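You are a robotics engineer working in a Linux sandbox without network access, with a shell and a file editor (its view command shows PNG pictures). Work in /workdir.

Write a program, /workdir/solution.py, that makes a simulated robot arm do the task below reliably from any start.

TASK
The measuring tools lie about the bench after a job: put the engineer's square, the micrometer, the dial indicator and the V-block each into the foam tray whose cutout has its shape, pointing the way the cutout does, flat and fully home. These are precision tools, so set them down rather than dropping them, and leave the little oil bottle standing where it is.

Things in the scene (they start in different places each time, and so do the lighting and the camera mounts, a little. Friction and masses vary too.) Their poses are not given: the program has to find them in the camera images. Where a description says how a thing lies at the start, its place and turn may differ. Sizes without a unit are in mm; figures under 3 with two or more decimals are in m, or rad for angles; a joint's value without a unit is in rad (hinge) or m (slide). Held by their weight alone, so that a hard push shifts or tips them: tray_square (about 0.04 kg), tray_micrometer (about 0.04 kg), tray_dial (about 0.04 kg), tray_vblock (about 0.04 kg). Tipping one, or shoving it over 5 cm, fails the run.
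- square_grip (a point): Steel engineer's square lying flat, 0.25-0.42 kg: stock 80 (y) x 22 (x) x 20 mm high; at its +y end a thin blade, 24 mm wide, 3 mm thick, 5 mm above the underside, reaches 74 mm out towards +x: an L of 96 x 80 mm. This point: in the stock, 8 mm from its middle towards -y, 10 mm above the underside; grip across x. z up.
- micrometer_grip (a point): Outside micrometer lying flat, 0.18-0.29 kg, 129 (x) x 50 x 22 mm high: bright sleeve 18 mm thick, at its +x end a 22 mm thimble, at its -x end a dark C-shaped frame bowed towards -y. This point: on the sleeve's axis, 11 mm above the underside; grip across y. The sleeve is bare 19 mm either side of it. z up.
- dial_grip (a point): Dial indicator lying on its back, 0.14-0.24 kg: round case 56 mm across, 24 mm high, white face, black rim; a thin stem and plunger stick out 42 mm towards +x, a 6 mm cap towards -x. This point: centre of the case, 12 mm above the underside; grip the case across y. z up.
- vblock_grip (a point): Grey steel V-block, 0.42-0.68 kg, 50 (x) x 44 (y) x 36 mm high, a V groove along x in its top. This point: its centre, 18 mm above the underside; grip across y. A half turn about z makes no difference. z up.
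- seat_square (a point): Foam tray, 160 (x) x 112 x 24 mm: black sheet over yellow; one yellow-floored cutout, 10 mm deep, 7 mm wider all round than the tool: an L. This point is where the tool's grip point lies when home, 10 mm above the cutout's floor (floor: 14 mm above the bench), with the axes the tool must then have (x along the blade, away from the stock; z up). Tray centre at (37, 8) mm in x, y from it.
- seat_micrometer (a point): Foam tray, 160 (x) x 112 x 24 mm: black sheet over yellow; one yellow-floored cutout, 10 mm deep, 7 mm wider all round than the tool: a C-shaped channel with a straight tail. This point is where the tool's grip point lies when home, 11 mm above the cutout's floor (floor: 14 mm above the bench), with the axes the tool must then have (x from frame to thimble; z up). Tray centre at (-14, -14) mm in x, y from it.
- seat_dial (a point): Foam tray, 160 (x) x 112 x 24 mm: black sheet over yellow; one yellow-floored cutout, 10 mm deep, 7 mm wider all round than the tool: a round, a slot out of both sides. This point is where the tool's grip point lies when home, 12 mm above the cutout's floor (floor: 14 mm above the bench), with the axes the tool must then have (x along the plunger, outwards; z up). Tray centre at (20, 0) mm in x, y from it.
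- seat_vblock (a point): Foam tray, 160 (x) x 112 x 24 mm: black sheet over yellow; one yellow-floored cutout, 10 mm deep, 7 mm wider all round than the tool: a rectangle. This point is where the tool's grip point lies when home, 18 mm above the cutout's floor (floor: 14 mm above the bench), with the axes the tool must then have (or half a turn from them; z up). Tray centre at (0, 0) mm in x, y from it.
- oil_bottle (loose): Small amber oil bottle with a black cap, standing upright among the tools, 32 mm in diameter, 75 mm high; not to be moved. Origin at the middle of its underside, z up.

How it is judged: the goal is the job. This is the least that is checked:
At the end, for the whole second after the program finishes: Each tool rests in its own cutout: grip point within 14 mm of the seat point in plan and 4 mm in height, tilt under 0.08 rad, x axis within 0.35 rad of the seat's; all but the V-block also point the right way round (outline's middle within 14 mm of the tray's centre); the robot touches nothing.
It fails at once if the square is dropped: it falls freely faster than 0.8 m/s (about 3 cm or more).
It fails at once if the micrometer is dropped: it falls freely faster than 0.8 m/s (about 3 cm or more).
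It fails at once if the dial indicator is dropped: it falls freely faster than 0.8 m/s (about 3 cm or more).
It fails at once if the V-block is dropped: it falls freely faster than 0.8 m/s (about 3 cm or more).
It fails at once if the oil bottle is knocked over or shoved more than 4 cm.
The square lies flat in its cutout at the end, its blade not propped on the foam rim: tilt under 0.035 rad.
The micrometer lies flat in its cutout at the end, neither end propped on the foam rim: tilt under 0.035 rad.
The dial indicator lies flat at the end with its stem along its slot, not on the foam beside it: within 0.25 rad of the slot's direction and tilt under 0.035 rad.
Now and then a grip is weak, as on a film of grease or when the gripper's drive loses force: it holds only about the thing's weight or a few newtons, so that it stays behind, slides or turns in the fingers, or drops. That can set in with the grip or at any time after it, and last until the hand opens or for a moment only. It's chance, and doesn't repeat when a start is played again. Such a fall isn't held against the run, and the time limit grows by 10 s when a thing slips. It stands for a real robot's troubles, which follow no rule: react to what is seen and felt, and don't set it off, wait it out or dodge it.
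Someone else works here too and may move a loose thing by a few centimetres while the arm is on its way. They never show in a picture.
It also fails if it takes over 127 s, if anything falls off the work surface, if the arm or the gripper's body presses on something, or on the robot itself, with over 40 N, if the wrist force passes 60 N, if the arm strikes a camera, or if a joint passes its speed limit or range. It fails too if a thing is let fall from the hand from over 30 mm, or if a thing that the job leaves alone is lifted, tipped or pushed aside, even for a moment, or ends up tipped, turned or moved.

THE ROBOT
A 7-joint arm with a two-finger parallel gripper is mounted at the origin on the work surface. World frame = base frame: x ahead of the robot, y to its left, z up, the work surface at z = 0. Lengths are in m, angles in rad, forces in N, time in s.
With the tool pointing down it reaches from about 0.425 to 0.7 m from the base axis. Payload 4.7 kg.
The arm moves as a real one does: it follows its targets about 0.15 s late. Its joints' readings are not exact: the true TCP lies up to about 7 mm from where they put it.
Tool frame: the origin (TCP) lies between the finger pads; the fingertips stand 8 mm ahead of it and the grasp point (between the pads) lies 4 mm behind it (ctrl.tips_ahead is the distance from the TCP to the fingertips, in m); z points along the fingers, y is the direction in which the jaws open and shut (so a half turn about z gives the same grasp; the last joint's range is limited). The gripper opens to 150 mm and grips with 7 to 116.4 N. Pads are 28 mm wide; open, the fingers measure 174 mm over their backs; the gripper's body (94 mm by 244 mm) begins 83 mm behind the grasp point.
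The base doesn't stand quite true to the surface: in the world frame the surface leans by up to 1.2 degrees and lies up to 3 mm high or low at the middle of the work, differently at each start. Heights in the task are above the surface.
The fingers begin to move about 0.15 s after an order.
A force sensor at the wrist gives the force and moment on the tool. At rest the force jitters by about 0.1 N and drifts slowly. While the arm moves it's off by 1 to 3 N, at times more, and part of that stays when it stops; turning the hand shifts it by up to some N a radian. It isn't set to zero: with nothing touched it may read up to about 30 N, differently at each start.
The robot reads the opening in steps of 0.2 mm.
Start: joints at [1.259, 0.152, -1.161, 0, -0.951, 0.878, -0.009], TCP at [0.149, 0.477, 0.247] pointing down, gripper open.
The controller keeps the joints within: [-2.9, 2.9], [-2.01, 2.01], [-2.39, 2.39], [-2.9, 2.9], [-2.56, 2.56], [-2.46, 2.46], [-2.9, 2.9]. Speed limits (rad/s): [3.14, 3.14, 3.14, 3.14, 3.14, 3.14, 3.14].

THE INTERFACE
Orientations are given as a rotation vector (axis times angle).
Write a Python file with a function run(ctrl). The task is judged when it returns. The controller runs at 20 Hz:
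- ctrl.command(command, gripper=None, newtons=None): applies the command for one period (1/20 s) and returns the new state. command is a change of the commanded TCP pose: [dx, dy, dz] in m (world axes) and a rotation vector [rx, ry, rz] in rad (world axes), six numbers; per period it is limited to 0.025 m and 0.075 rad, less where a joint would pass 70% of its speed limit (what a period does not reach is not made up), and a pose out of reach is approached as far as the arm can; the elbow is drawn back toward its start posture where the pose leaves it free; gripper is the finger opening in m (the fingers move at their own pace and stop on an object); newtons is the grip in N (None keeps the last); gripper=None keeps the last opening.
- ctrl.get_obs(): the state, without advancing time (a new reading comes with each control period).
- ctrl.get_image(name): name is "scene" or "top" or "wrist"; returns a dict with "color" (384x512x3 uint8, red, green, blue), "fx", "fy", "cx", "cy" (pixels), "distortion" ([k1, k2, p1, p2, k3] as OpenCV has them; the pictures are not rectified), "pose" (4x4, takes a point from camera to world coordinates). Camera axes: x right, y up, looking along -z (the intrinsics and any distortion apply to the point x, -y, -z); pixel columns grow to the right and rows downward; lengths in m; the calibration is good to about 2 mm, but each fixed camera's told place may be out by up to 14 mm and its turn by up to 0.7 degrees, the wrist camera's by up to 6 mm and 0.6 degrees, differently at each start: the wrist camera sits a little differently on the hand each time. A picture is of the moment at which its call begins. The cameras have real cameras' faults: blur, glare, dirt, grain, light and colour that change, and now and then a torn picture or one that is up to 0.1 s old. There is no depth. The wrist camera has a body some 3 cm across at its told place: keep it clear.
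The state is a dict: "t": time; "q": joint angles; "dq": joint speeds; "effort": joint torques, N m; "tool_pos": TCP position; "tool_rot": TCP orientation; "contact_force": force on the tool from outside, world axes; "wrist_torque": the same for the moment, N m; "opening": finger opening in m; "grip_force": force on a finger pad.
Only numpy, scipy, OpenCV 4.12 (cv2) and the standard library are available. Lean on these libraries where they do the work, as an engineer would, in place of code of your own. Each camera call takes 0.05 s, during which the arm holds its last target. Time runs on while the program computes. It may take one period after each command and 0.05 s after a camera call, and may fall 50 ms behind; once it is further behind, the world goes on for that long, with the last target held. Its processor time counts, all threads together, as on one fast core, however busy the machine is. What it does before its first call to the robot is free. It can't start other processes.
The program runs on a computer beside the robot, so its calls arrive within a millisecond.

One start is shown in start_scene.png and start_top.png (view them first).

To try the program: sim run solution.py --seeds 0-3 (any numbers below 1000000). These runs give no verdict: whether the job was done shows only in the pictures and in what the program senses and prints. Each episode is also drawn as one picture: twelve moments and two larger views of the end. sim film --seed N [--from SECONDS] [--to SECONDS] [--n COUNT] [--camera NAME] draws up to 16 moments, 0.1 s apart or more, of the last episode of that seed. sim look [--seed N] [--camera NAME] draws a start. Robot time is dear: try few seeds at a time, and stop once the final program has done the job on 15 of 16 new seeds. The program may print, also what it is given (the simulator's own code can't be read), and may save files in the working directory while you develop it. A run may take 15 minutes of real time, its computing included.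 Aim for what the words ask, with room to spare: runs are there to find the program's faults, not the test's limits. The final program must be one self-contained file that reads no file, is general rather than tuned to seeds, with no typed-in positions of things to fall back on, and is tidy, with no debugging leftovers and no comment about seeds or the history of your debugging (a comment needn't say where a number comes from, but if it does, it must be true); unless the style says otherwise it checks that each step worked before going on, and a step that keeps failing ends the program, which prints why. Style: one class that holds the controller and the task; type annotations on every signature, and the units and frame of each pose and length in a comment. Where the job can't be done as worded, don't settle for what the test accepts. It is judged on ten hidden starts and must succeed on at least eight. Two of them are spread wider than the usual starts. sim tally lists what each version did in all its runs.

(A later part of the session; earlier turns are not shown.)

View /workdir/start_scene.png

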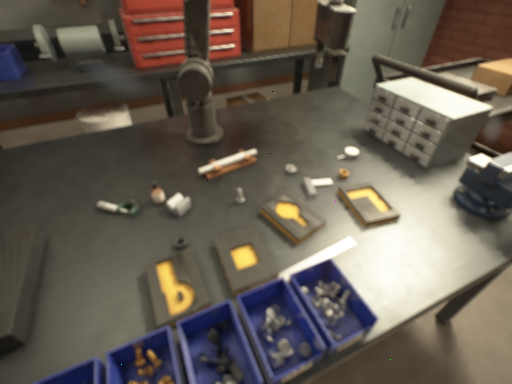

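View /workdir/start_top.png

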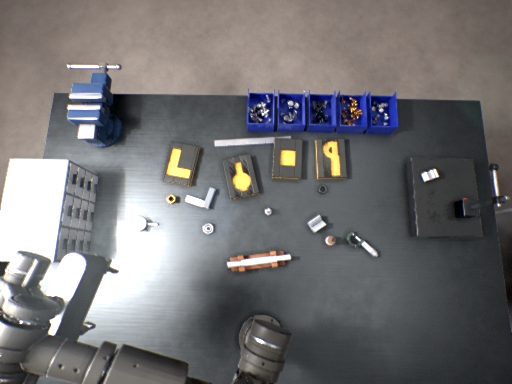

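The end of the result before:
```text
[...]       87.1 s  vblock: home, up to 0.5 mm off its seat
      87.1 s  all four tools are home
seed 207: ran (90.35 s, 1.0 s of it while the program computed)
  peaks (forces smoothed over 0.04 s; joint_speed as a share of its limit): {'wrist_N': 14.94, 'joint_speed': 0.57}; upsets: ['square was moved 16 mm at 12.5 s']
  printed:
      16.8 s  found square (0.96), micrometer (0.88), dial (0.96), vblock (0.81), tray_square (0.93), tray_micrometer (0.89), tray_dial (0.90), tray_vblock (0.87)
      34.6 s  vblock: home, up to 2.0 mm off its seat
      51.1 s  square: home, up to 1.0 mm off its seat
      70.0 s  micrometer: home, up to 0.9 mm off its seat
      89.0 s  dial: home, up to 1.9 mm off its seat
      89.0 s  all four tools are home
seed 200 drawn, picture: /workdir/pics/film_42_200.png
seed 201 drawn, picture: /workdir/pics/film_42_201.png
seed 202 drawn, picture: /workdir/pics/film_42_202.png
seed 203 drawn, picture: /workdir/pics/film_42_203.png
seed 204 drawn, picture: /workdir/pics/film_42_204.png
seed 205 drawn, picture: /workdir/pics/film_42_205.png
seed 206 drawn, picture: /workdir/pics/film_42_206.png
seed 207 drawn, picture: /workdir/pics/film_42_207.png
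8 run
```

```bash
cd /workdir; for s in 200 201 202 203 204 205 206 207; do sim film --seed $s --n 2 --camera top; done; python3 -c "
import cv2,glob
for f in sorted(glob.glob('pics/part_*_20*.png')):print(f,cv2.imread(f).shape)"; sim film --seed 200 --from 24 --to 36 --n 12 --camera wrist;  python3 -c "
import cv2,numpy as np
cv2.imwrite('m2.png',np.vstack([np.hstack([cv2.imread(f'pics/film_42_{s+i}.png')[675:] for i in (0,1)]) for s in (200,202,204,206)]))"
```

View /workdir/m2.png

```text
picture: /workdir/pics/part_3_200.png
picture: /workdir/pics/part_4_201.png
picture: /workdir/pics/part_5_202.png
picture: /workdir/pics/part_6_203.png
picture: /workdir/pics/part_7_204.png
picture: /workdir/pics/part_8_205.png
picture: /workdir/pics/part_9_206.png
picture: /workdir/pics/part_10_207.png
pics/part_10_207.png (450, 1200, 3)
pics/part_3_200.png (450, 1200, 3)
pics/part_4_201.png (450, 1200, 3)
pics/part_5_202.png (450, 1200, 3)
pics/part_6_203.png (450, 1200, 3)
pics/part_7_204.png (450, 1200, 3)
pics/part_8_205.png (450, 1200, 3)
pics/part_9_206.png (450, 1200, 3)
picture: /workdir/pics/part_11_200.png
```

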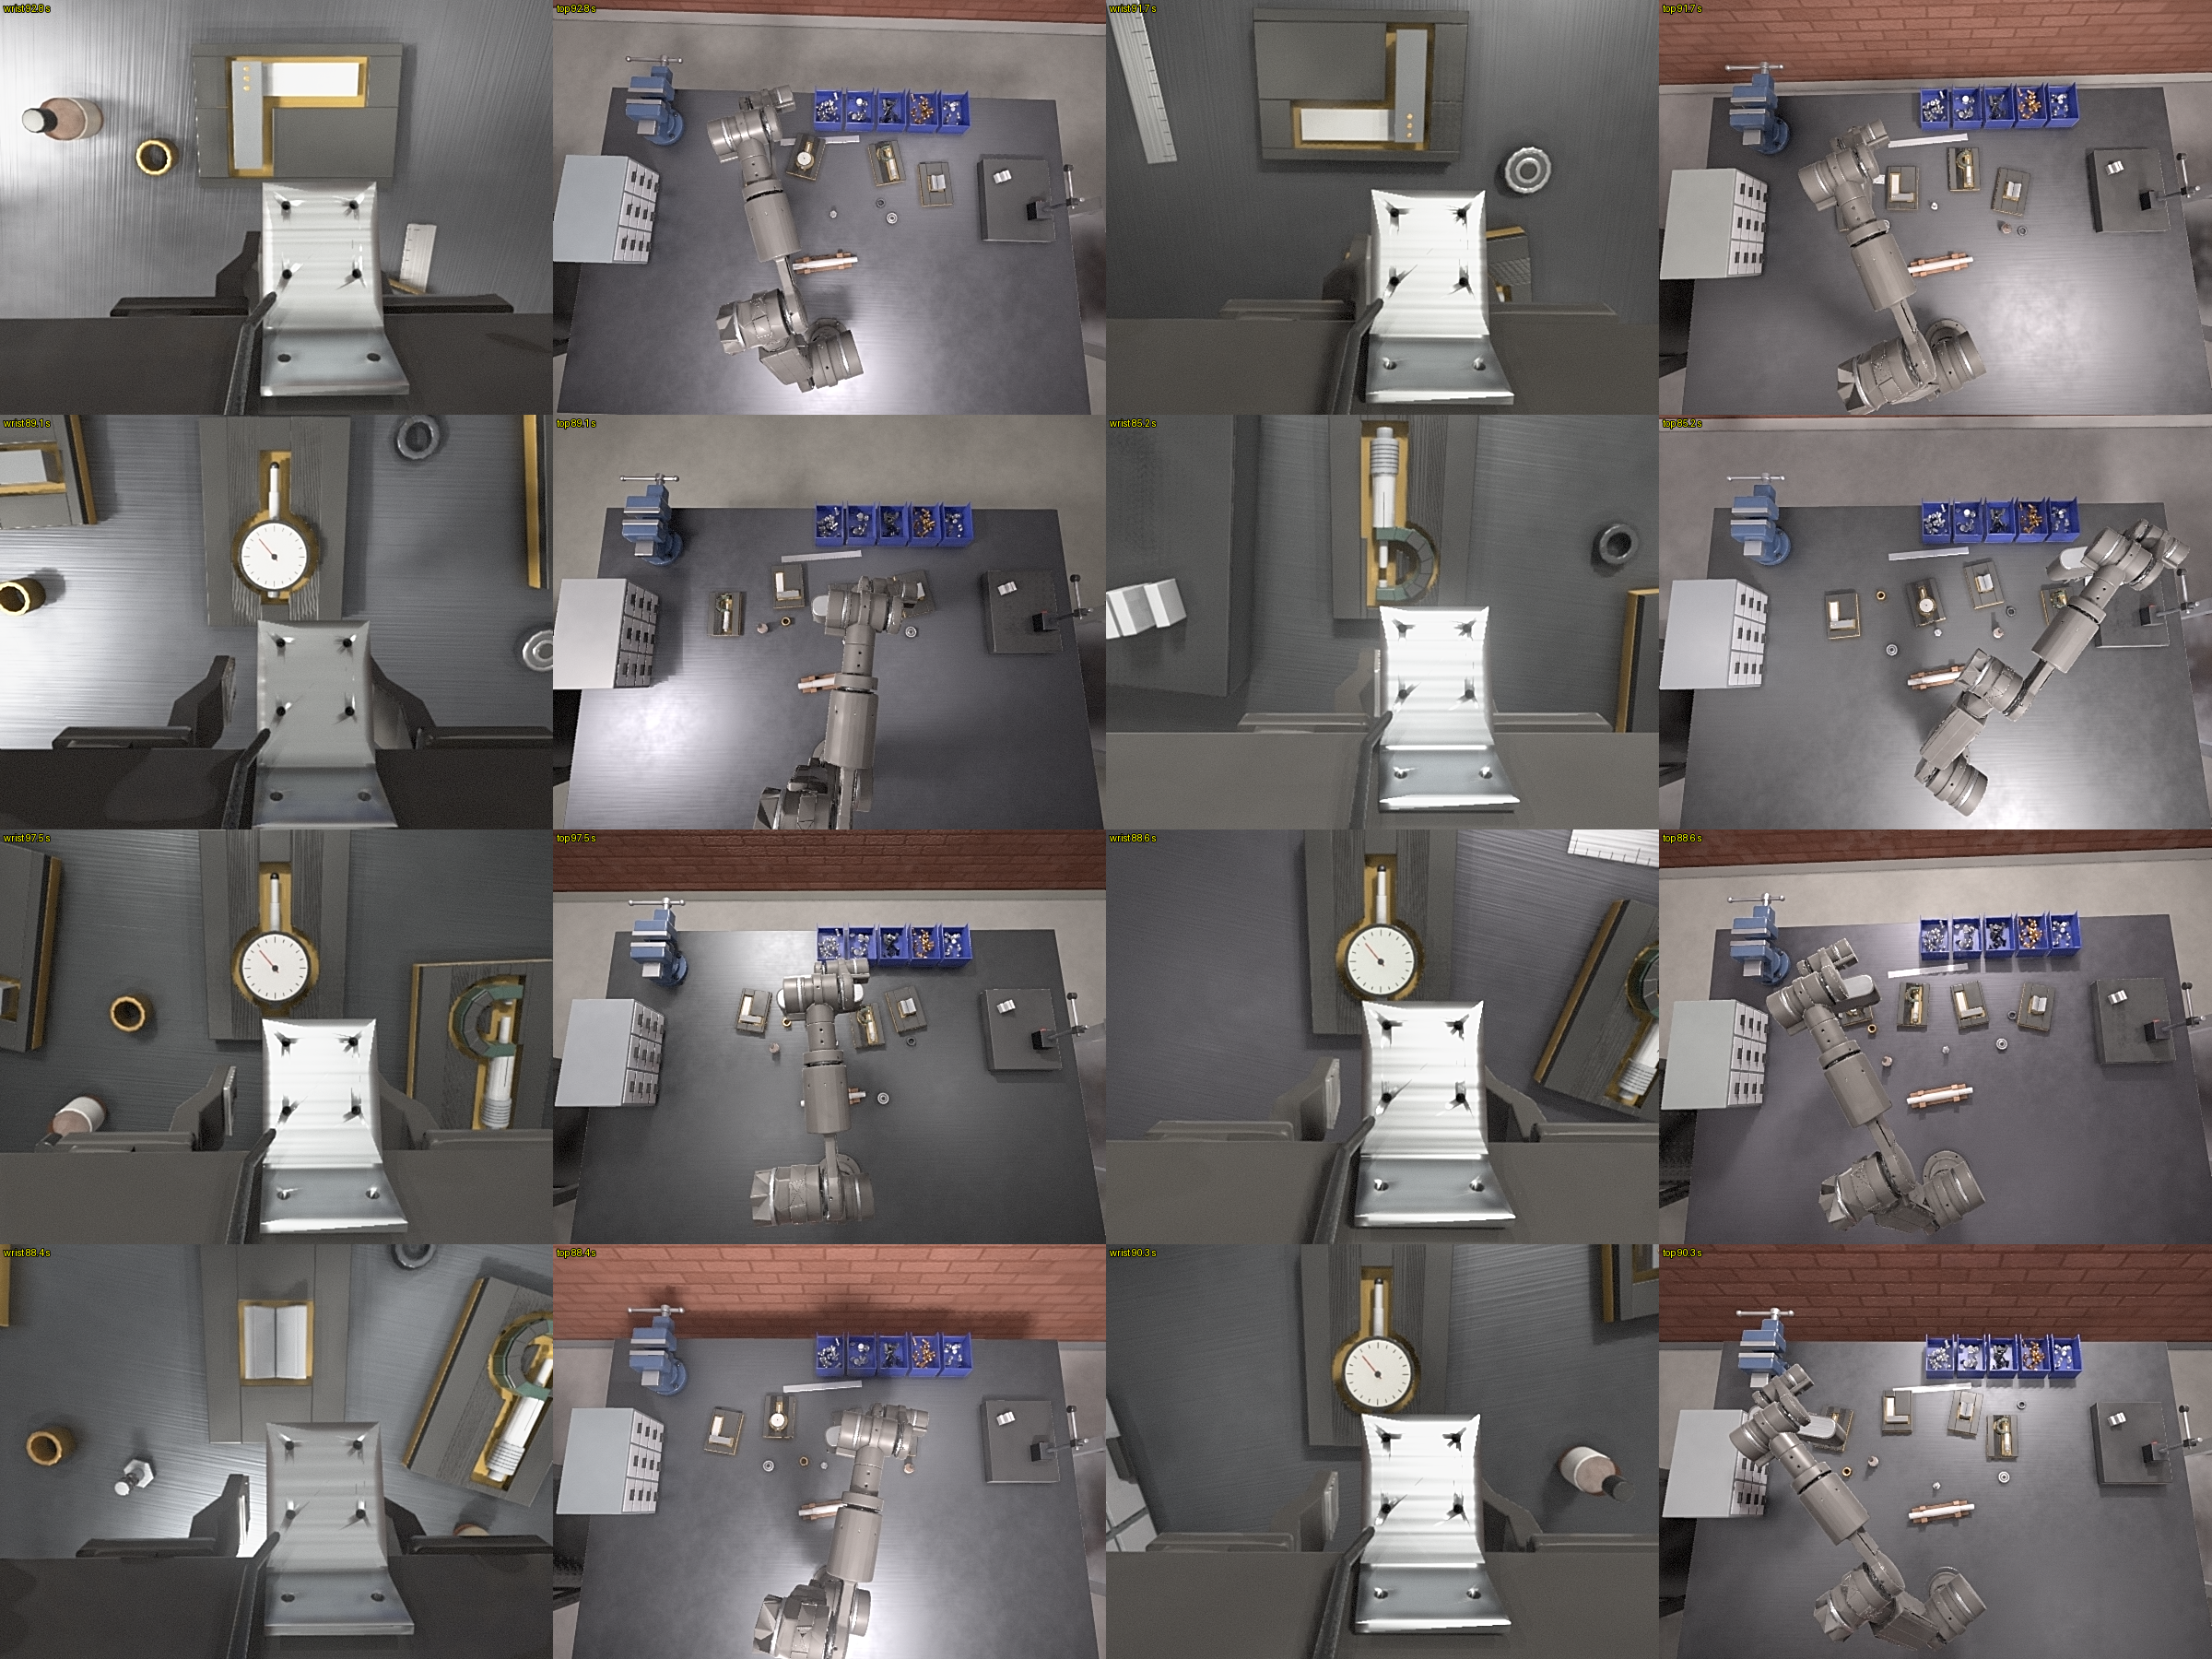

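```bash
cd /workdir; cat > diff.py <<'E'
import cv2,glob,sys,numpy as np
out=[]
for s in sys.argv[1:]:
    f=sorted(glob.glob(f'pics/part_*_{s}.png'),key=lambda f:int(f.split('_')[1]))[0]
    I=cv2.imread(f,0);a,b=I[140:330,130:520],I[140:330,730:1120]
    o=cv2.resize(np.dstack([b,b,a]),None,fx=2.5,fy=2.5,interpolation=cv2.INTER_CUBIC);cv2.putText(o,s,(5,25),0,.8,(0,255,0),2);out.append(o)
cv2.imwrite('m.png',np.vstack([np.hstack(out[i:i+2]) for i in range(0,len(out),2)]))
E
python3 diff.py 200 201 202 203 204 205 206 207; sim run solution.py --seeds 208-215
```

View /workdir/m.png

```text
seed 208: ran (89.09 s, 0.89 s of it while the program computed)
  peaks (forces smoothed over 0.04 s; joint_speed as a share of its limit): {'wrist_N': 10.93, 'joint_speed': 0.57}
  printed:
      21.5 s  found square (0.96), micrometer (0.84), dial (0.95), vblock (0.93), tray_square (0.91), tray_micrometer (0.86), tray_dial (0.84), tray_vblock (0.89)
      39.5 s  vblock: home, up to 1.9 mm off its seat
      55.4 s  dial: home, up to 0.8 mm off its seat
      71.8 s  square: home, up to 0.8 mm off its seat
      87.8 s  micrometer: home, up to 1.4 mm off its seat
      87.8 s  all four tools are home
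seed 209: ran (91.76 s, 0.91 s of it while the program computed)
  peaks (forces smoothed over 0.04 s; joint_speed as a share of its limit): {'wrist_N': 14.08, 'joint_speed': 0.57}
  printed:
      18.1 s  found square (0.90), micrometer (0.83), dial (0.95), vblock (0.96), tray_square (0.93), tray_micrometer (0.92), tray_dial (0.91), tray_vblock (0.90)
      32.7 s  square: touched down early, easing the grip to let it settle
      36.7 s  square: home, up to 1.5 mm off its seat
      55.3 s  micrometer: home, up to 1.2 mm off its seat
      71.9 s  dial: home, up to 1.4 mm off its seat
      90.5 s  vblock: home, up to 0.8 mm off its seat
      90.5 s  all four tools are home
seed 210: ran (87.73 s, 0.97 s of it while the program computed)
  peaks (forces smoothed over 0.04 s; joint_speed as a share of its limit): {'wrist_N': 19.39, 'joint_speed': 0.57}; upsets: ['square was moved 23 mm at 17.9 s']
  printed:
      17.2 s  found square (0.89), micrometer (0.84), dial (0.93), vblock (0.94), tray_square (0.85), tray_micrometer (0.88), tray_dial (0.85), tray_vblock (0.83)
      33.7 s  dial: home, up to 1.3 mm off its seat
      51.9 s  micrometer: home, up to 1.4 mm off its seat
      69.2 s  square: home, up to 1.8 mm off its seat
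      86.4 s  vblock: home, up to 0.6 mm off its seat
      86.4 s  all four tools are home
seed 211: ran (95.72 s, 0.97 s of it while the program computed)
  peaks (forces smoothed over 0.04 s; joint_speed as a share of its limit): {'wrist_N': 15.93, 'joint_speed': 0.57}; upsets: ['square was moved 22 mm at 22.0 s']
  printed:
      21.4 s  found square (0.95), micrometer (0.89), dial (0.96), vblock (0.83), tray_square (0.89), tray_micrometer (0.91), tray_dial (0.85), tray_vblock (0.83)
      42.0 s  vblock: home, up to 1.2 mm off its seat
      57.9 s  square: home, up to 1.4 mm off its seat
      75.8 s  dial: home, up to 1.5 mm off its seat
      94.4 s  micrometer: home, up to 1.5 mm off its seat
      94.4 s  all four tools are home
seed 212: ran (87.37 s, 0.92 s of it while the program computed)
  peaks (forces smoothed over 0.04 s; joint_speed as a share of its limit): {'wrist_N': 23.36, 'joint_speed': 0.57}
  printed:
      17.2 s  found square (0.92), micrometer (0.84), dial (0.95), vblock (0.96), tray_square (0.94), tray_micrometer (0.91), tray_dial (0.83), tray_vblock (0.85)
      33.7 s  square: home, up to 0.9 mm off its seat
      51.9 s  vblock: home, up to 1.0 mm off its seat
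      69.4 s  micrometer: home, up to 0.9 mm off its seat
      86.1 s  dial: home, up to 1.3 mm off its seat
      86.1 s  all four tools are home
seed 213: ran (85.54 s, 0.64 s of it while the program computed)
  peaks (forces smoothed over 0.04 s; joint_speed as a share of its limit): {'wrist_N': 19.81, 'joint_speed': 0.57}
  printed:
      16.9 s  found square (0.96), micrometer (0.88), dial (0.95), vblock (0.96), tray_square (0.92), tray_micrometer (0.91), tray_dial (0.89), tray_vblock (0.89)
      34.9 s  vblock: home, up to 1.4 mm off its seat
      50.9 s  dial: home, up to 1.4 mm off its seat
      68.6 s  micrometer: home, up to 0.6 mm off its seat
      84.2 s  square: home, up to 1.4 mm off its seat
      84.2 s  all four tools are home
seed 214: ran (93.66 s, 0.66 s of it while the program computed)
  peaks (forces smoothed over 0.04 s; joint_speed as a share of its limit): {'wrist_N': 17.53, 'joint_speed': 0.57}; upsets: ['square was moved 24 mm at 19.3 s']
  printed:
      18.9 s  found square (0.93), micrometer (0.90), dial (0.96), vblock (0.89), tray_square (0.88), tray_micrometer (0.87), tray_dial (0.82), tray_vblock (0.93)
      38.3 s  square: home, up to 0.8 mm off its seat
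      53.6 s  dial: touched down early, easing the grip to let it settle
      57.6 s  dial: home, up to 1.1 mm off its seat
      75.9 s  vblock: home, up to 1.0 mm off its seat
      92.4 s  micrometer: home, up to 1.3 mm off its seat
      92.4 s  all four tools are home
seed 215: ran (88.99 s, 0.84 s of it while the program computed)
  peaks (forces smoothed over 0.04 s; joint_speed as a share of its limit): {'wrist_N': 12.86, 'joint_speed': 0.57}; upsets: ['square was moved 25 mm at 37.2 s']
  printed:
      18.9 s  found square (0.86), micrometer (0.88), dial (0.95), vblock (0.86), tray_square (0.93), tray_micrometer (0.88), tray_dial (0.91), tray_vblock (0.86)
      36.4 s  vblock: home, up to 1.4 mm off its seat
      52.3 s  dial: home, up to 0.6 mm off its seat
      70.2 s  square: home, up to 1.5 mm off its seat
      87.7 s  micrometer: home, up to 0.8 mm off its seat
      87.7 s  all four tools are home
seed 208 drawn, picture: /workdir/pics/film_50_208.png
seed 209 drawn, picture: /workdir/pics/film_50_209.png
seed 210 drawn, picture: /workdir/pics/film_50_210.png
seed 211 drawn, picture: /workdir/pics/film_50_211.png
seed 212 drawn, picture: /workdir/pics/film_50_212.png
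seed 213 drawn, picture: /workdir/pics/film_50_213.png
seed 214 drawn, picture: /workdir/pics/film_50_214.png
seed 215 drawn, picture: /workdir/pics/film_50_215.png
8 run
```

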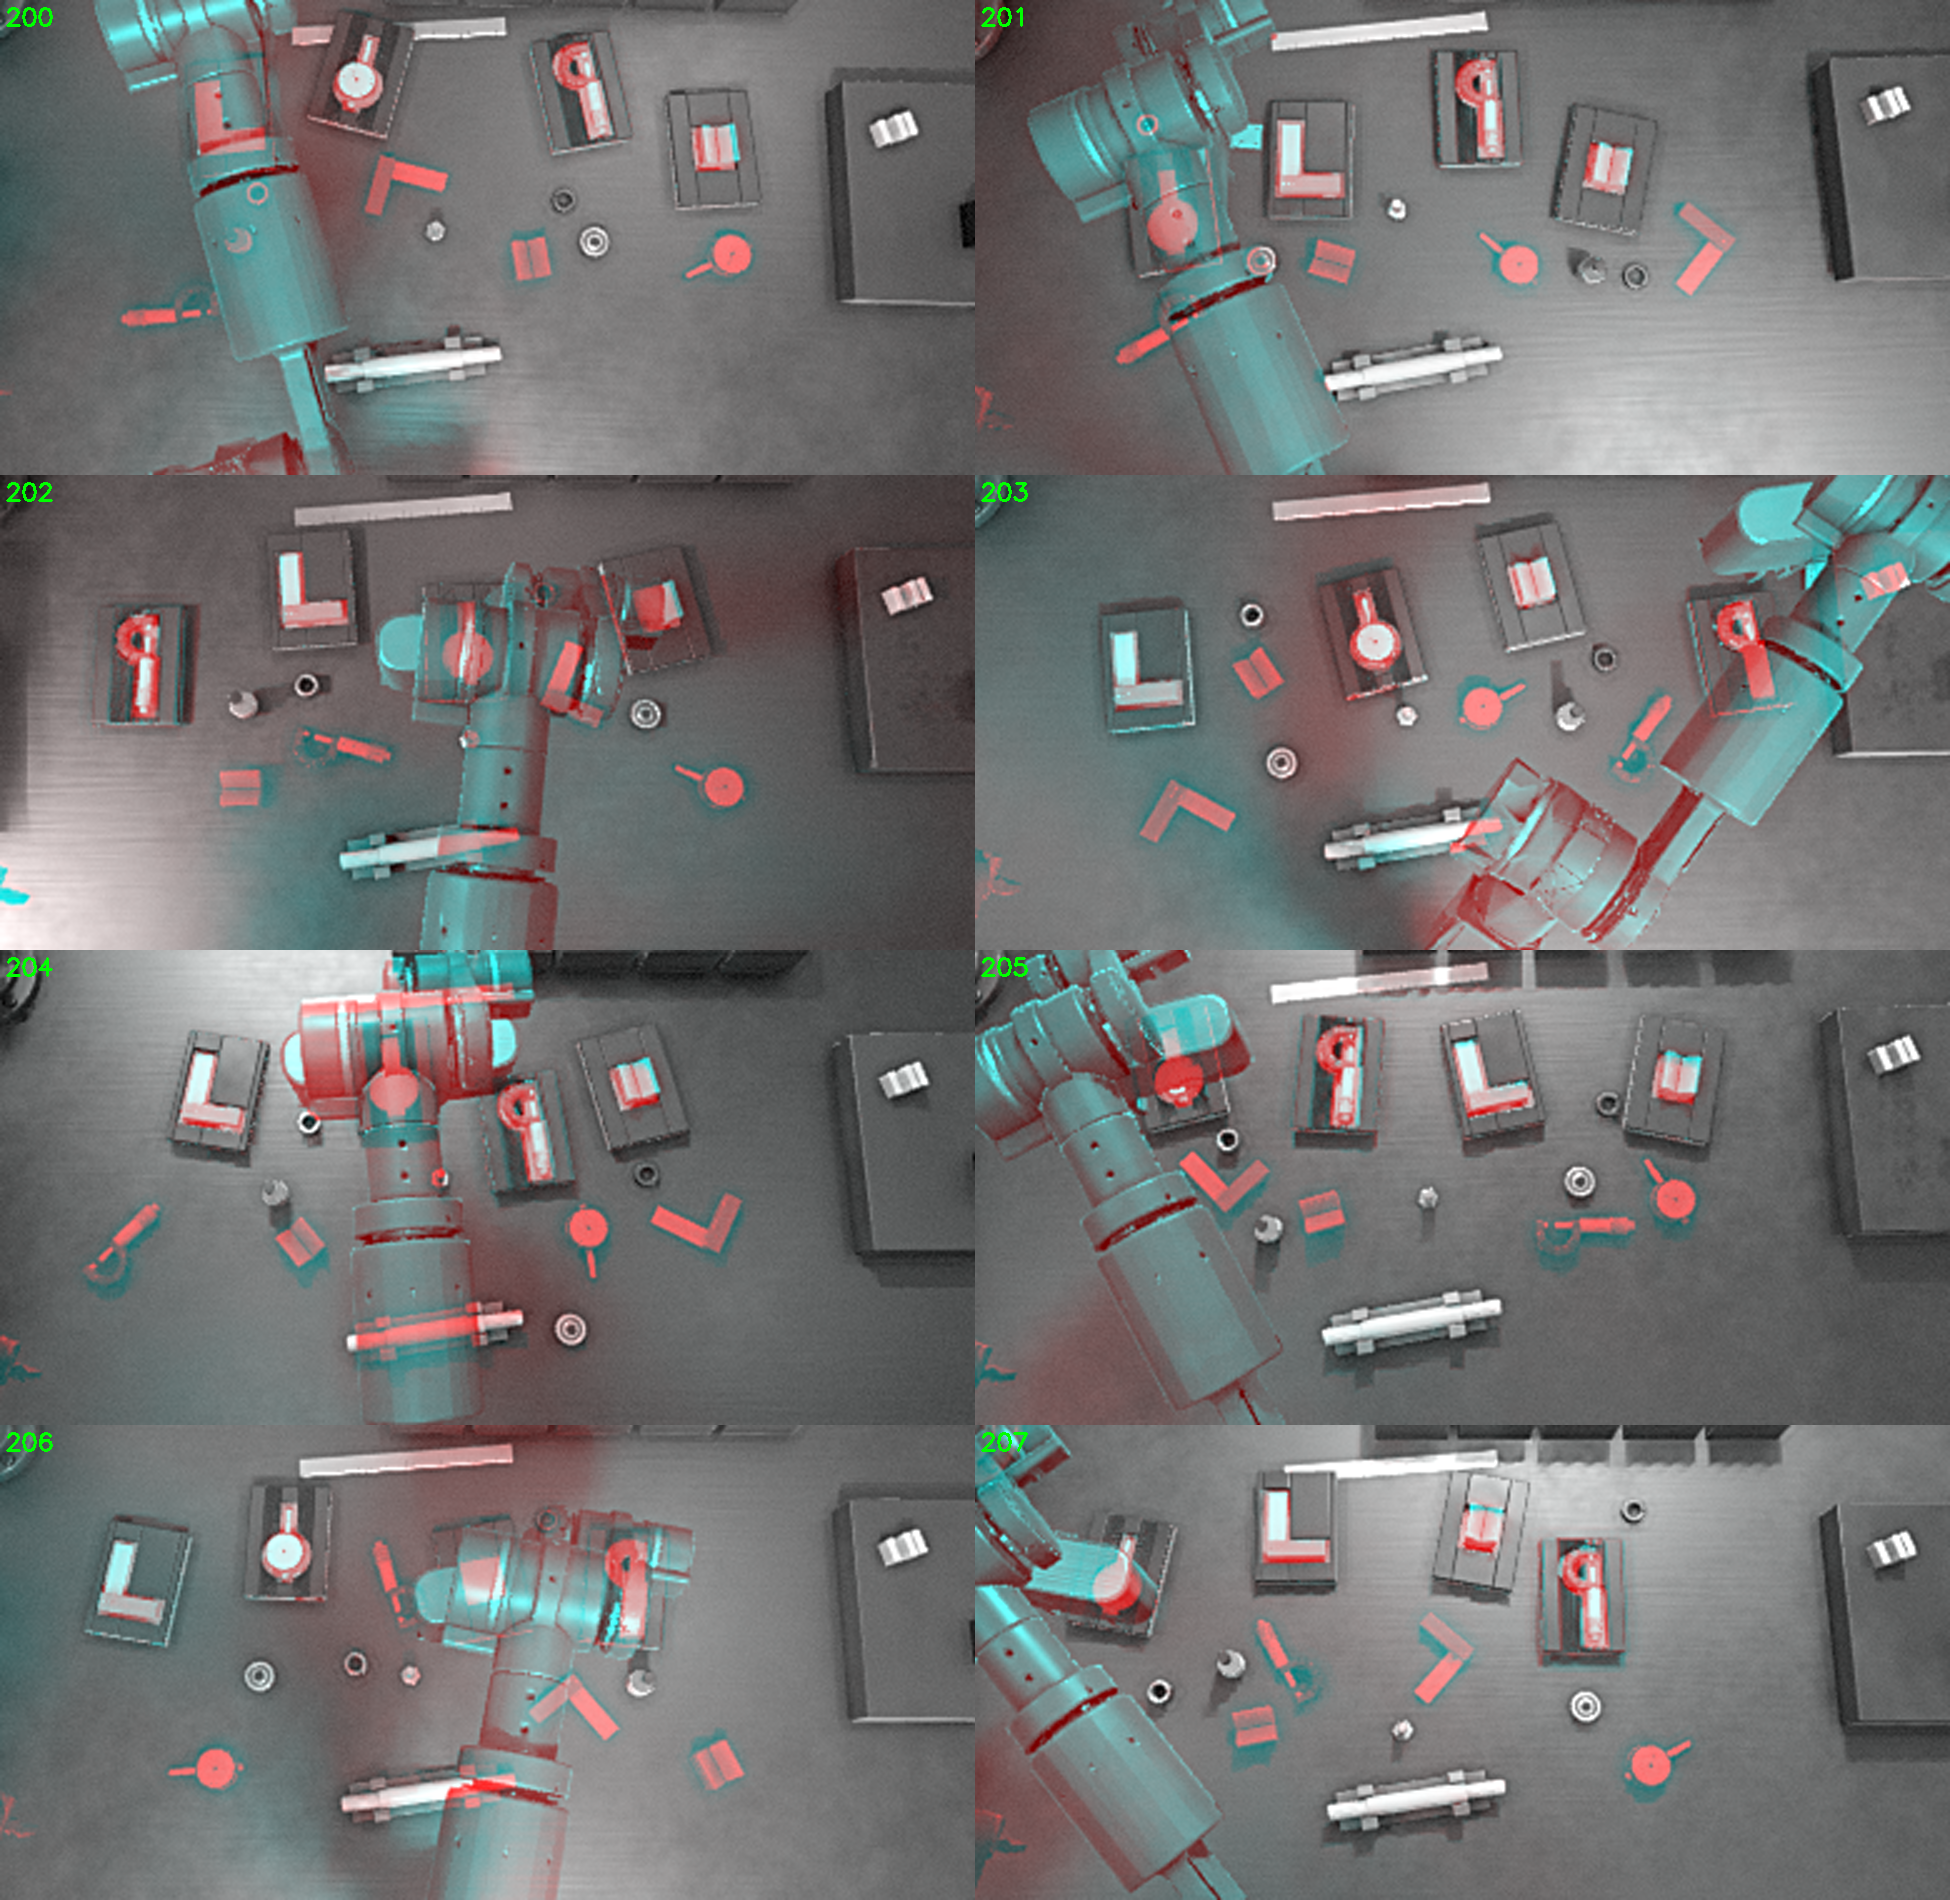

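```bash
cd /workdir && ls pics | tail -30; cat diff.py; for s in 208 209 210 211 212 213 214 215; do sim film --seed $s --n 2 --camera top; done; python3 diff.py 208 209 210 211 212 213 214 215; sim tally | tail -30; python3 -m py_compile solution.py && wc -l solution.py
```

```text
film_42_204.png
film_42_205.png
film_42_206.png
film_42_207.png
film_50_208.png
film_50_209.png
film_50_210.png
film_50_211.png
film_50_212.png
film_50_213.png
film_50_214.png
film_50_215.png
look_1.png
look_2.png
look_3.png
look_4.png
look_5.png
look_6.png
part_0_11.png
part_10_207.png
part_11_200.png
part_1_11.png
part_2_10.png
part_3_200.png
part_4_201.png
part_5_202.png
part_6_203.png
part_7_204.png
part_8_205.png
part_9_206.png
import cv2,glob,sys,numpy as np
out=[]
for s in sys.argv[1:]:
    f=sorted(glob.glob(f'pics/part_*_{s}.png'),key=lambda f:int(f.split('_')[1]))[0]
    I=cv2.imread(f,0);a,b=I[140:330,130:520],I[140:330,730:1120]
    o=cv2.resize(np.dstack([b,b,a]),None,fx=2.5,fy=2.5,interpolation=cv2.INTER_CUBIC);cv2.putText(o,s,(5,25),0,.8,(0,255,0),2);out.append(o)
cv2.imwrite('m.png',np.vstack([np.hstack(out[i:i+2]) for i in range(0,len(out),2)]))
picture: /workdir/pics/part_12_208.png
picture: /workdir/pics/part_13_209.png
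picture: /workdir/pics/part_14_210.png
picture: /workdir/pics/part_15_211.png
picture: /workdir/pics/part_16_212.png
picture: /workdir/pics/part_17_213.png
picture: /workdir/pics/part_18_214.png
picture: /workdir/pics/part_19_215.png
versions 1-5: 12 runs
version 6, devrun.py: 1 runs, on seeds 1; peak wrist force 23 N, highest fall 0 mm, largest shift of a thing to be left alone 0 mm
version 7, devrun.py: 4 runs, on seeds 2-5; peak wrist force 22 N, highest fall 0 mm, largest shift of a thing to be left alone 0 mm
version 8, devrun.py: 4 runs, on seeds 6-9; peak wrist force 26 N, highest fall 10 mm, largest shift of a thing to be left alone 0 mm
version 9, devrun.py: 1 runs, on seeds 10; peak wrist force 25 N, highest fall 2 mm, largest shift of a thing to be left alone 0 mm
version 10, devrun.py: 1 runs, on seeds 11; peak wrist force 22 N, highest fall 62 mm, largest shift of a thing to be left alone 11 mm
version 11, devrun.py: 1 runs, on seeds 12; peak wrist force 20 N, highest fall 1 mm, largest shift of a thing to be left alone 0 mm
version 12, devrun.py: 1 runs, on seeds 7; peak wrist force 11 N, highest fall 0 mm, largest shift of a thing to be left alone 0 mm
version 13, devrun.py: 1 runs, on seeds 3; peak wrist force 15 N, highest fall 4 mm, largest shift of a thing to be left alone 0 mm
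version 14, devrun.py: 1 runs, on seeds 4; peak wrist force 15 N, highest fall 3 mm, largest shift of a thing to be left alone 0 mm
version 15, solution.py: 6 runs, on seeds 100-105; peak wrist force 20 N, highest fall 0 mm, largest shift of a thing to be left alone 0 mm
version 16, devrun.py: 1 runs, on seeds 102; peak wrist force 10 N, highest fall 0 mm, largest shift of a thing to be left alone 0 mm
version 17, solution.py as it stands: 16 runs, on seeds 200-215; peak wrist force 23 N, highest fall 0 mm, largest shift of a thing to be left alone 0 mm
969 solution.py
```

```bash
cd /workdir && python3 -c "
import cv2;I=cv2.imread('pics/film_50_208.png');print(I.shape)"
```

View /workdir/m.png

View /workdir/pics/film_50_208.png

```text
(1125, 1200, 3)
```

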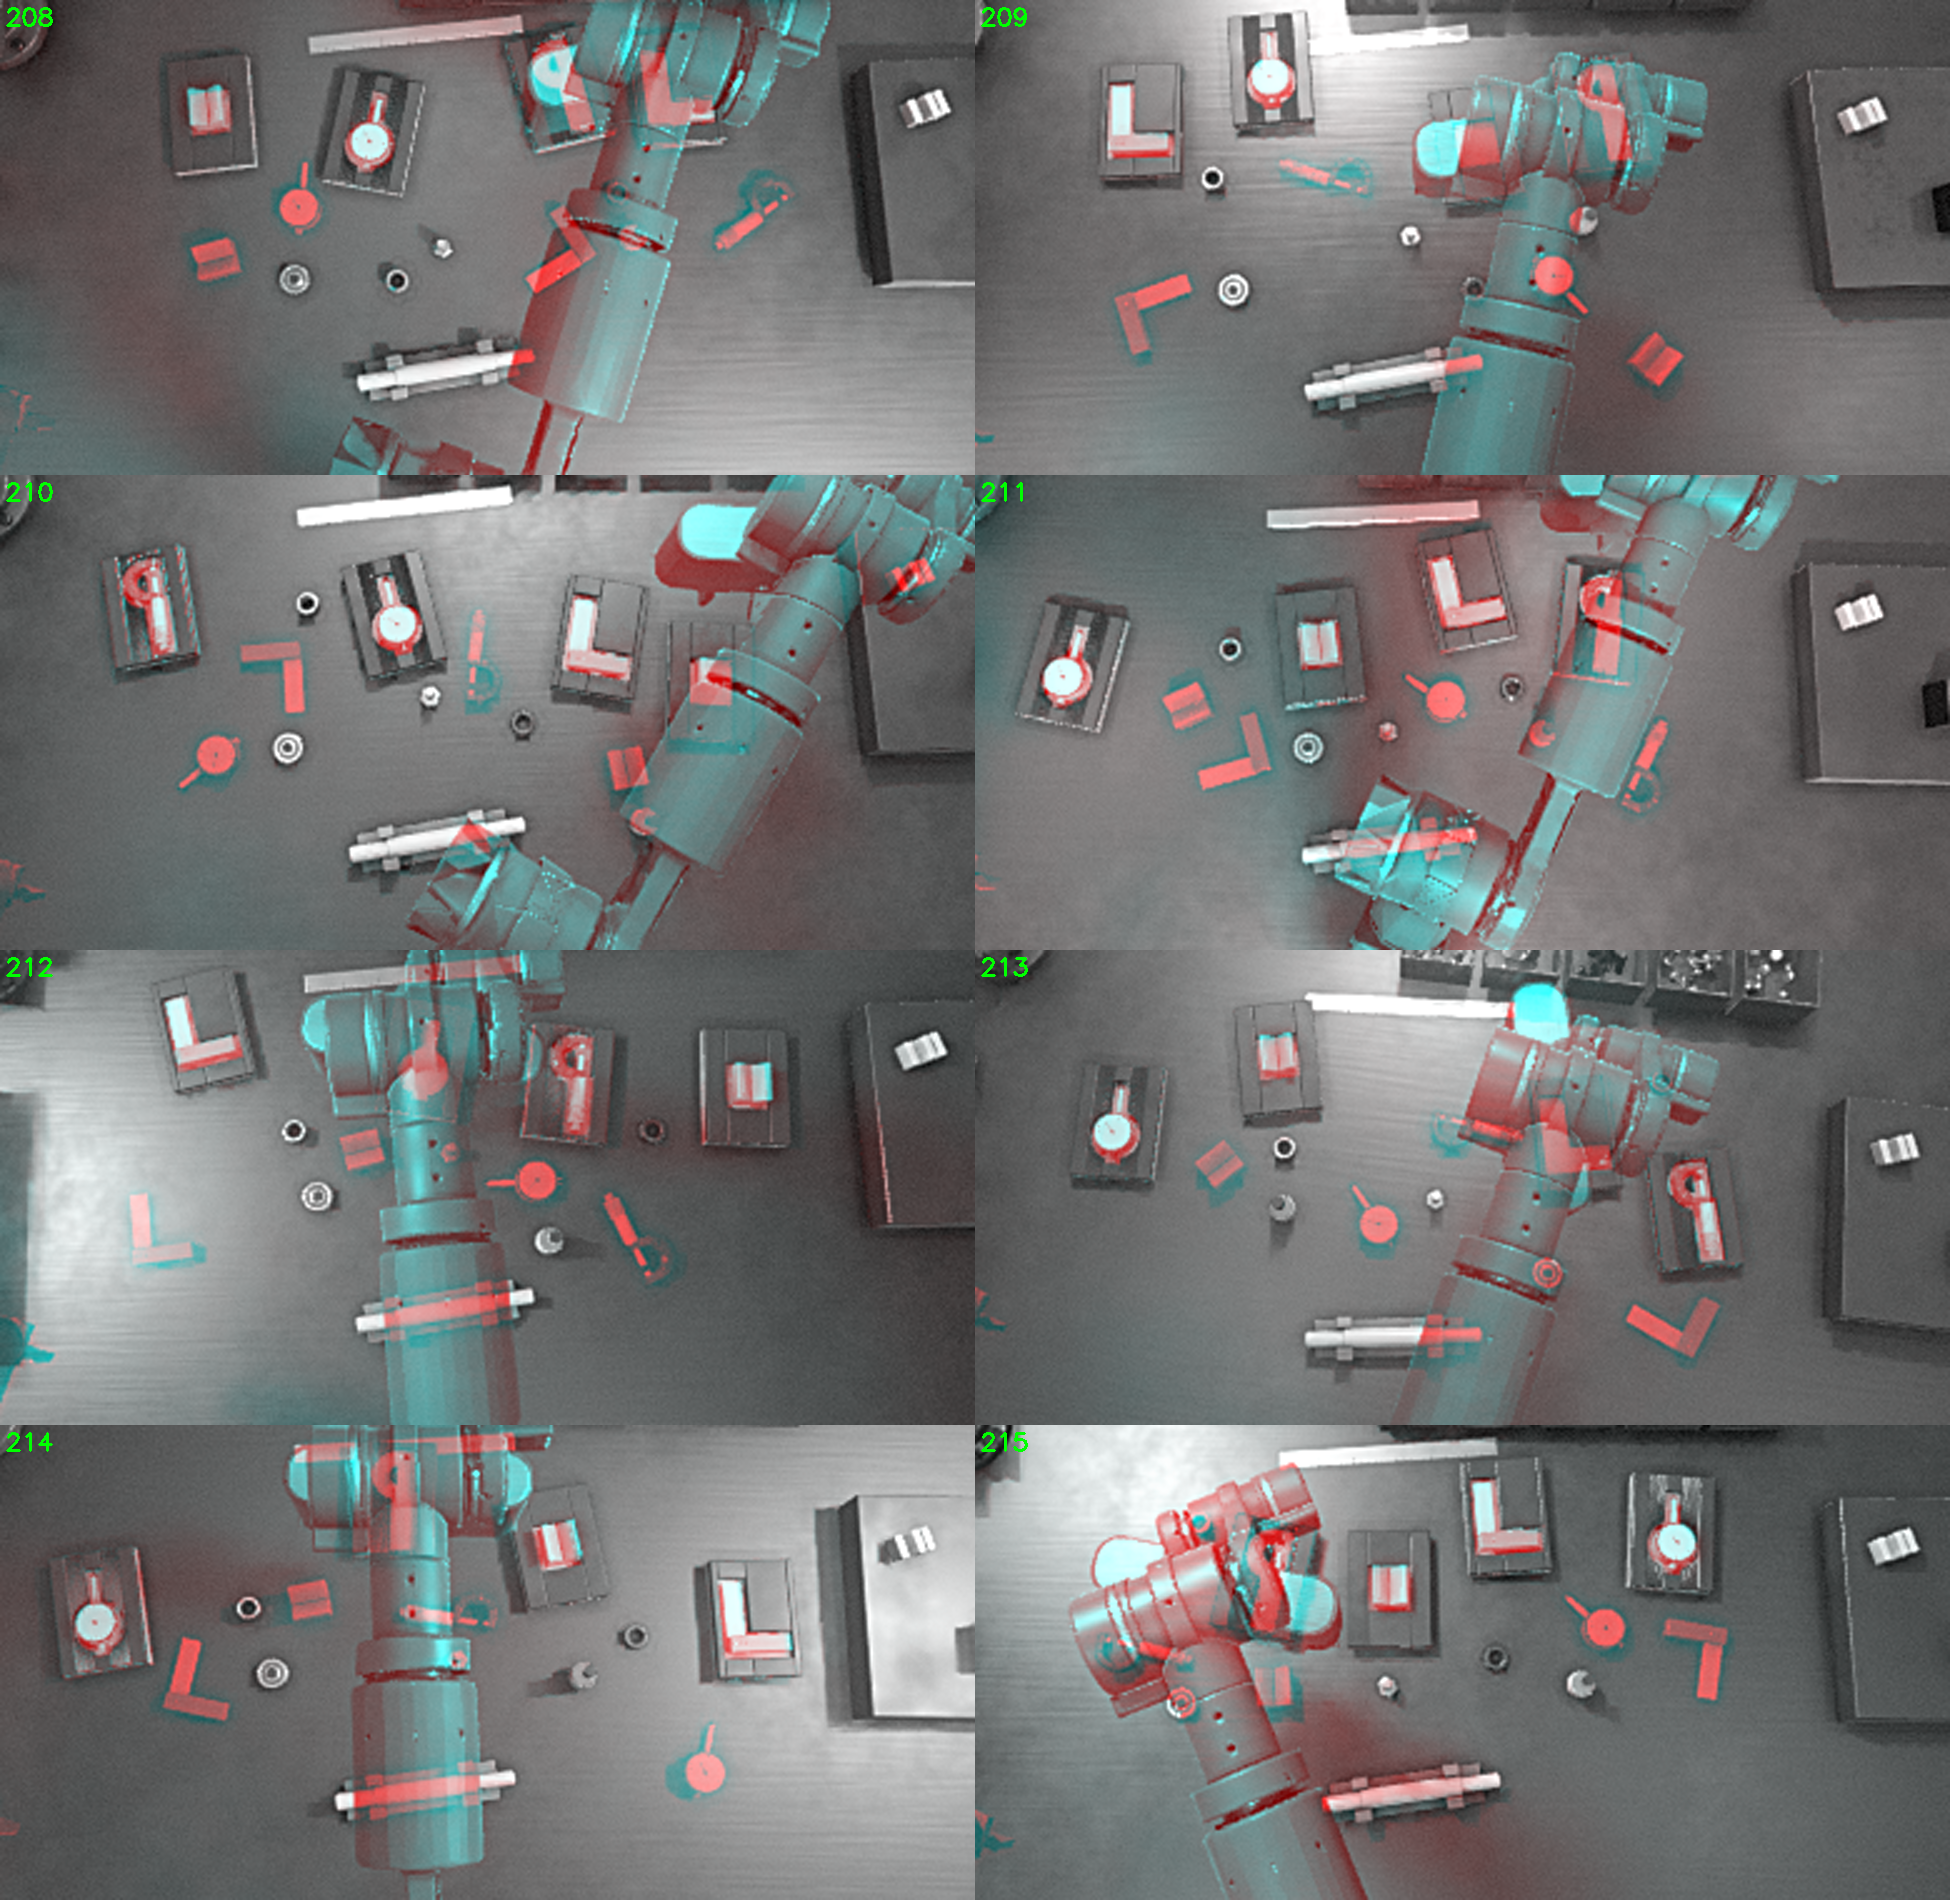

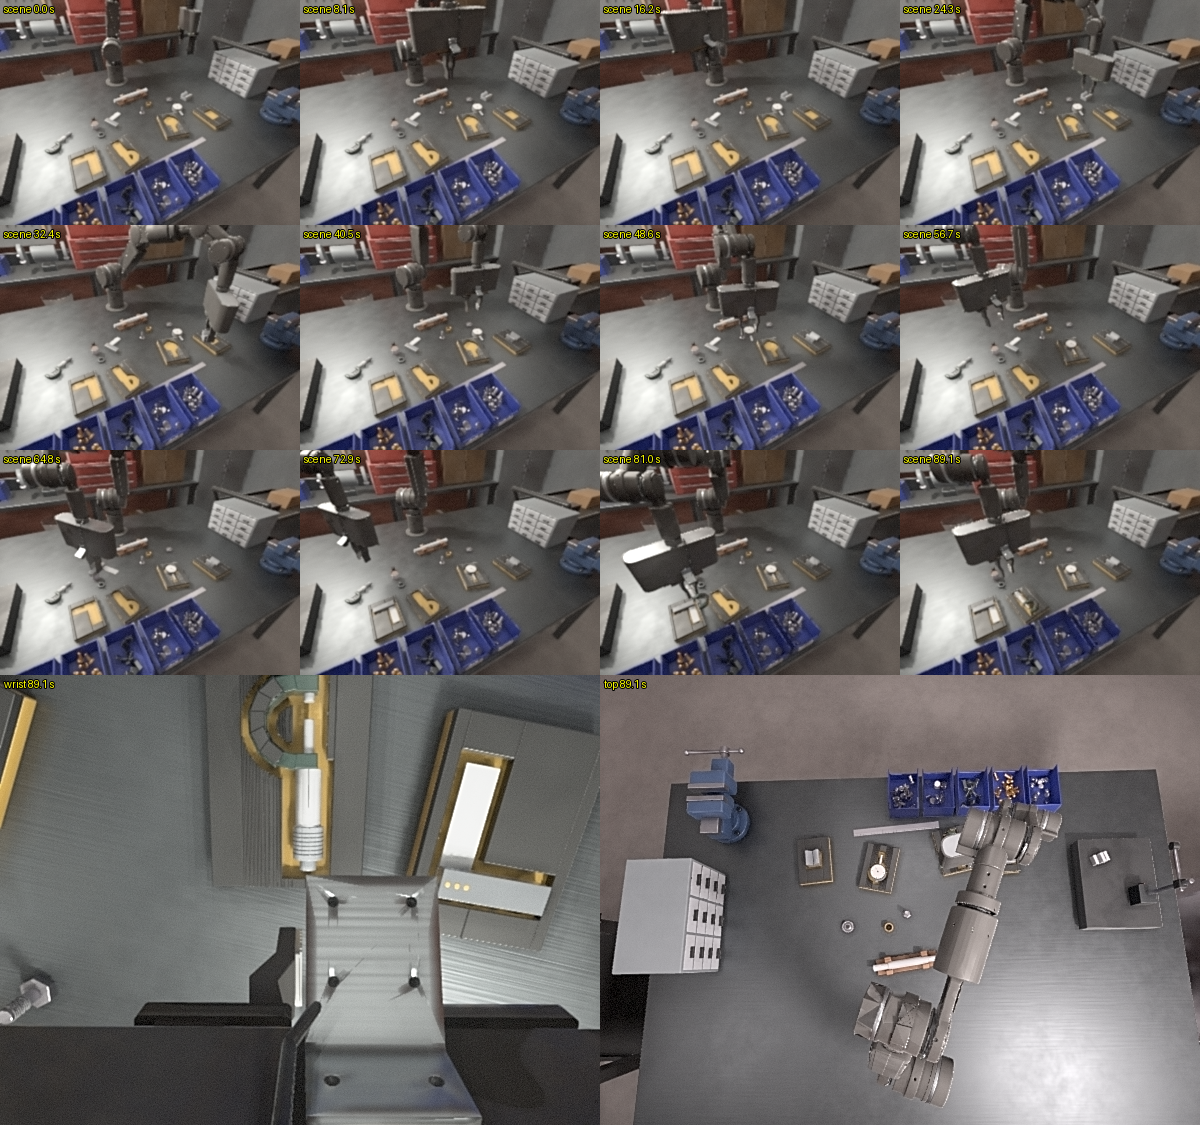

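```bash
cd /workdir && python3 -c "
import cv2,numpy as np
o=[]
for s in range(209,216):
    I=cv2.imread(f'pics/film_50_{s}.png');a=np.hstack([I[675:1125,0:600],cv2.resize(I[450:675,900:1200],(600,450),interpolation=cv2.INTER_CUBIC)]);a=cv2.resize(a,None,fx=.8,fy=.8);cv2.putText(a,str(s),(5,40),0,.8,(0,255,0),2);o.append(a)
o.append(np.zeros_like(o[0]))
cv2.imwrite('m2.png',np.vstack([np.hstack(o[i:i+2]) for i in range(0,8,2)]))"; grep -n -i -E "seed|DEV|open\(|debug" solution.py
```

View /workdir/m2.png

```text
367:# Standard deviations of the calibration terms: the camera's shift (m) and turn (rad) in its own frame,
```

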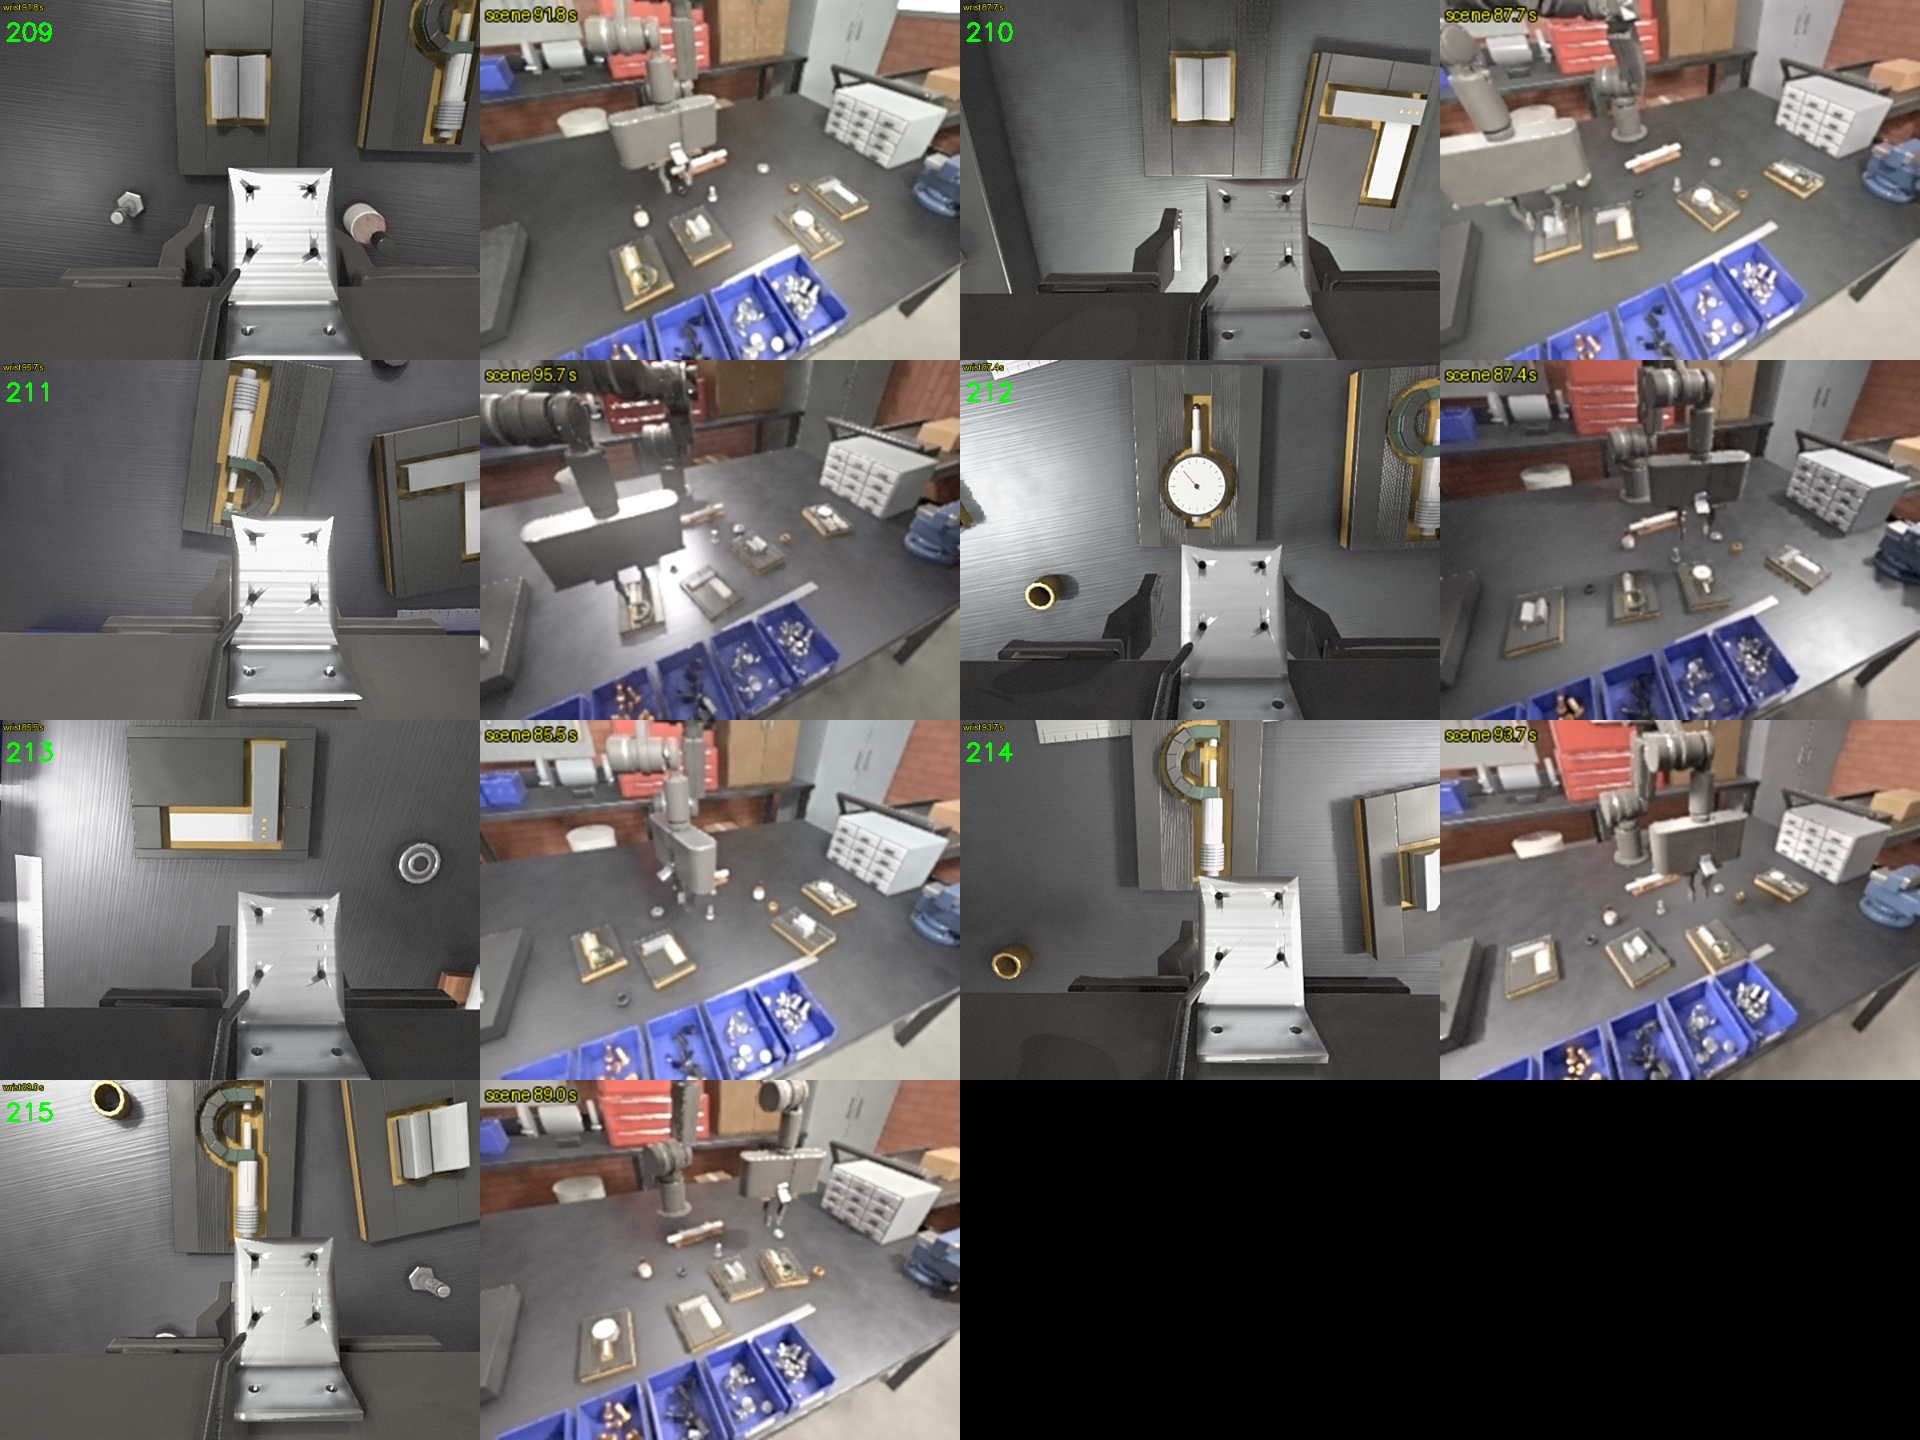

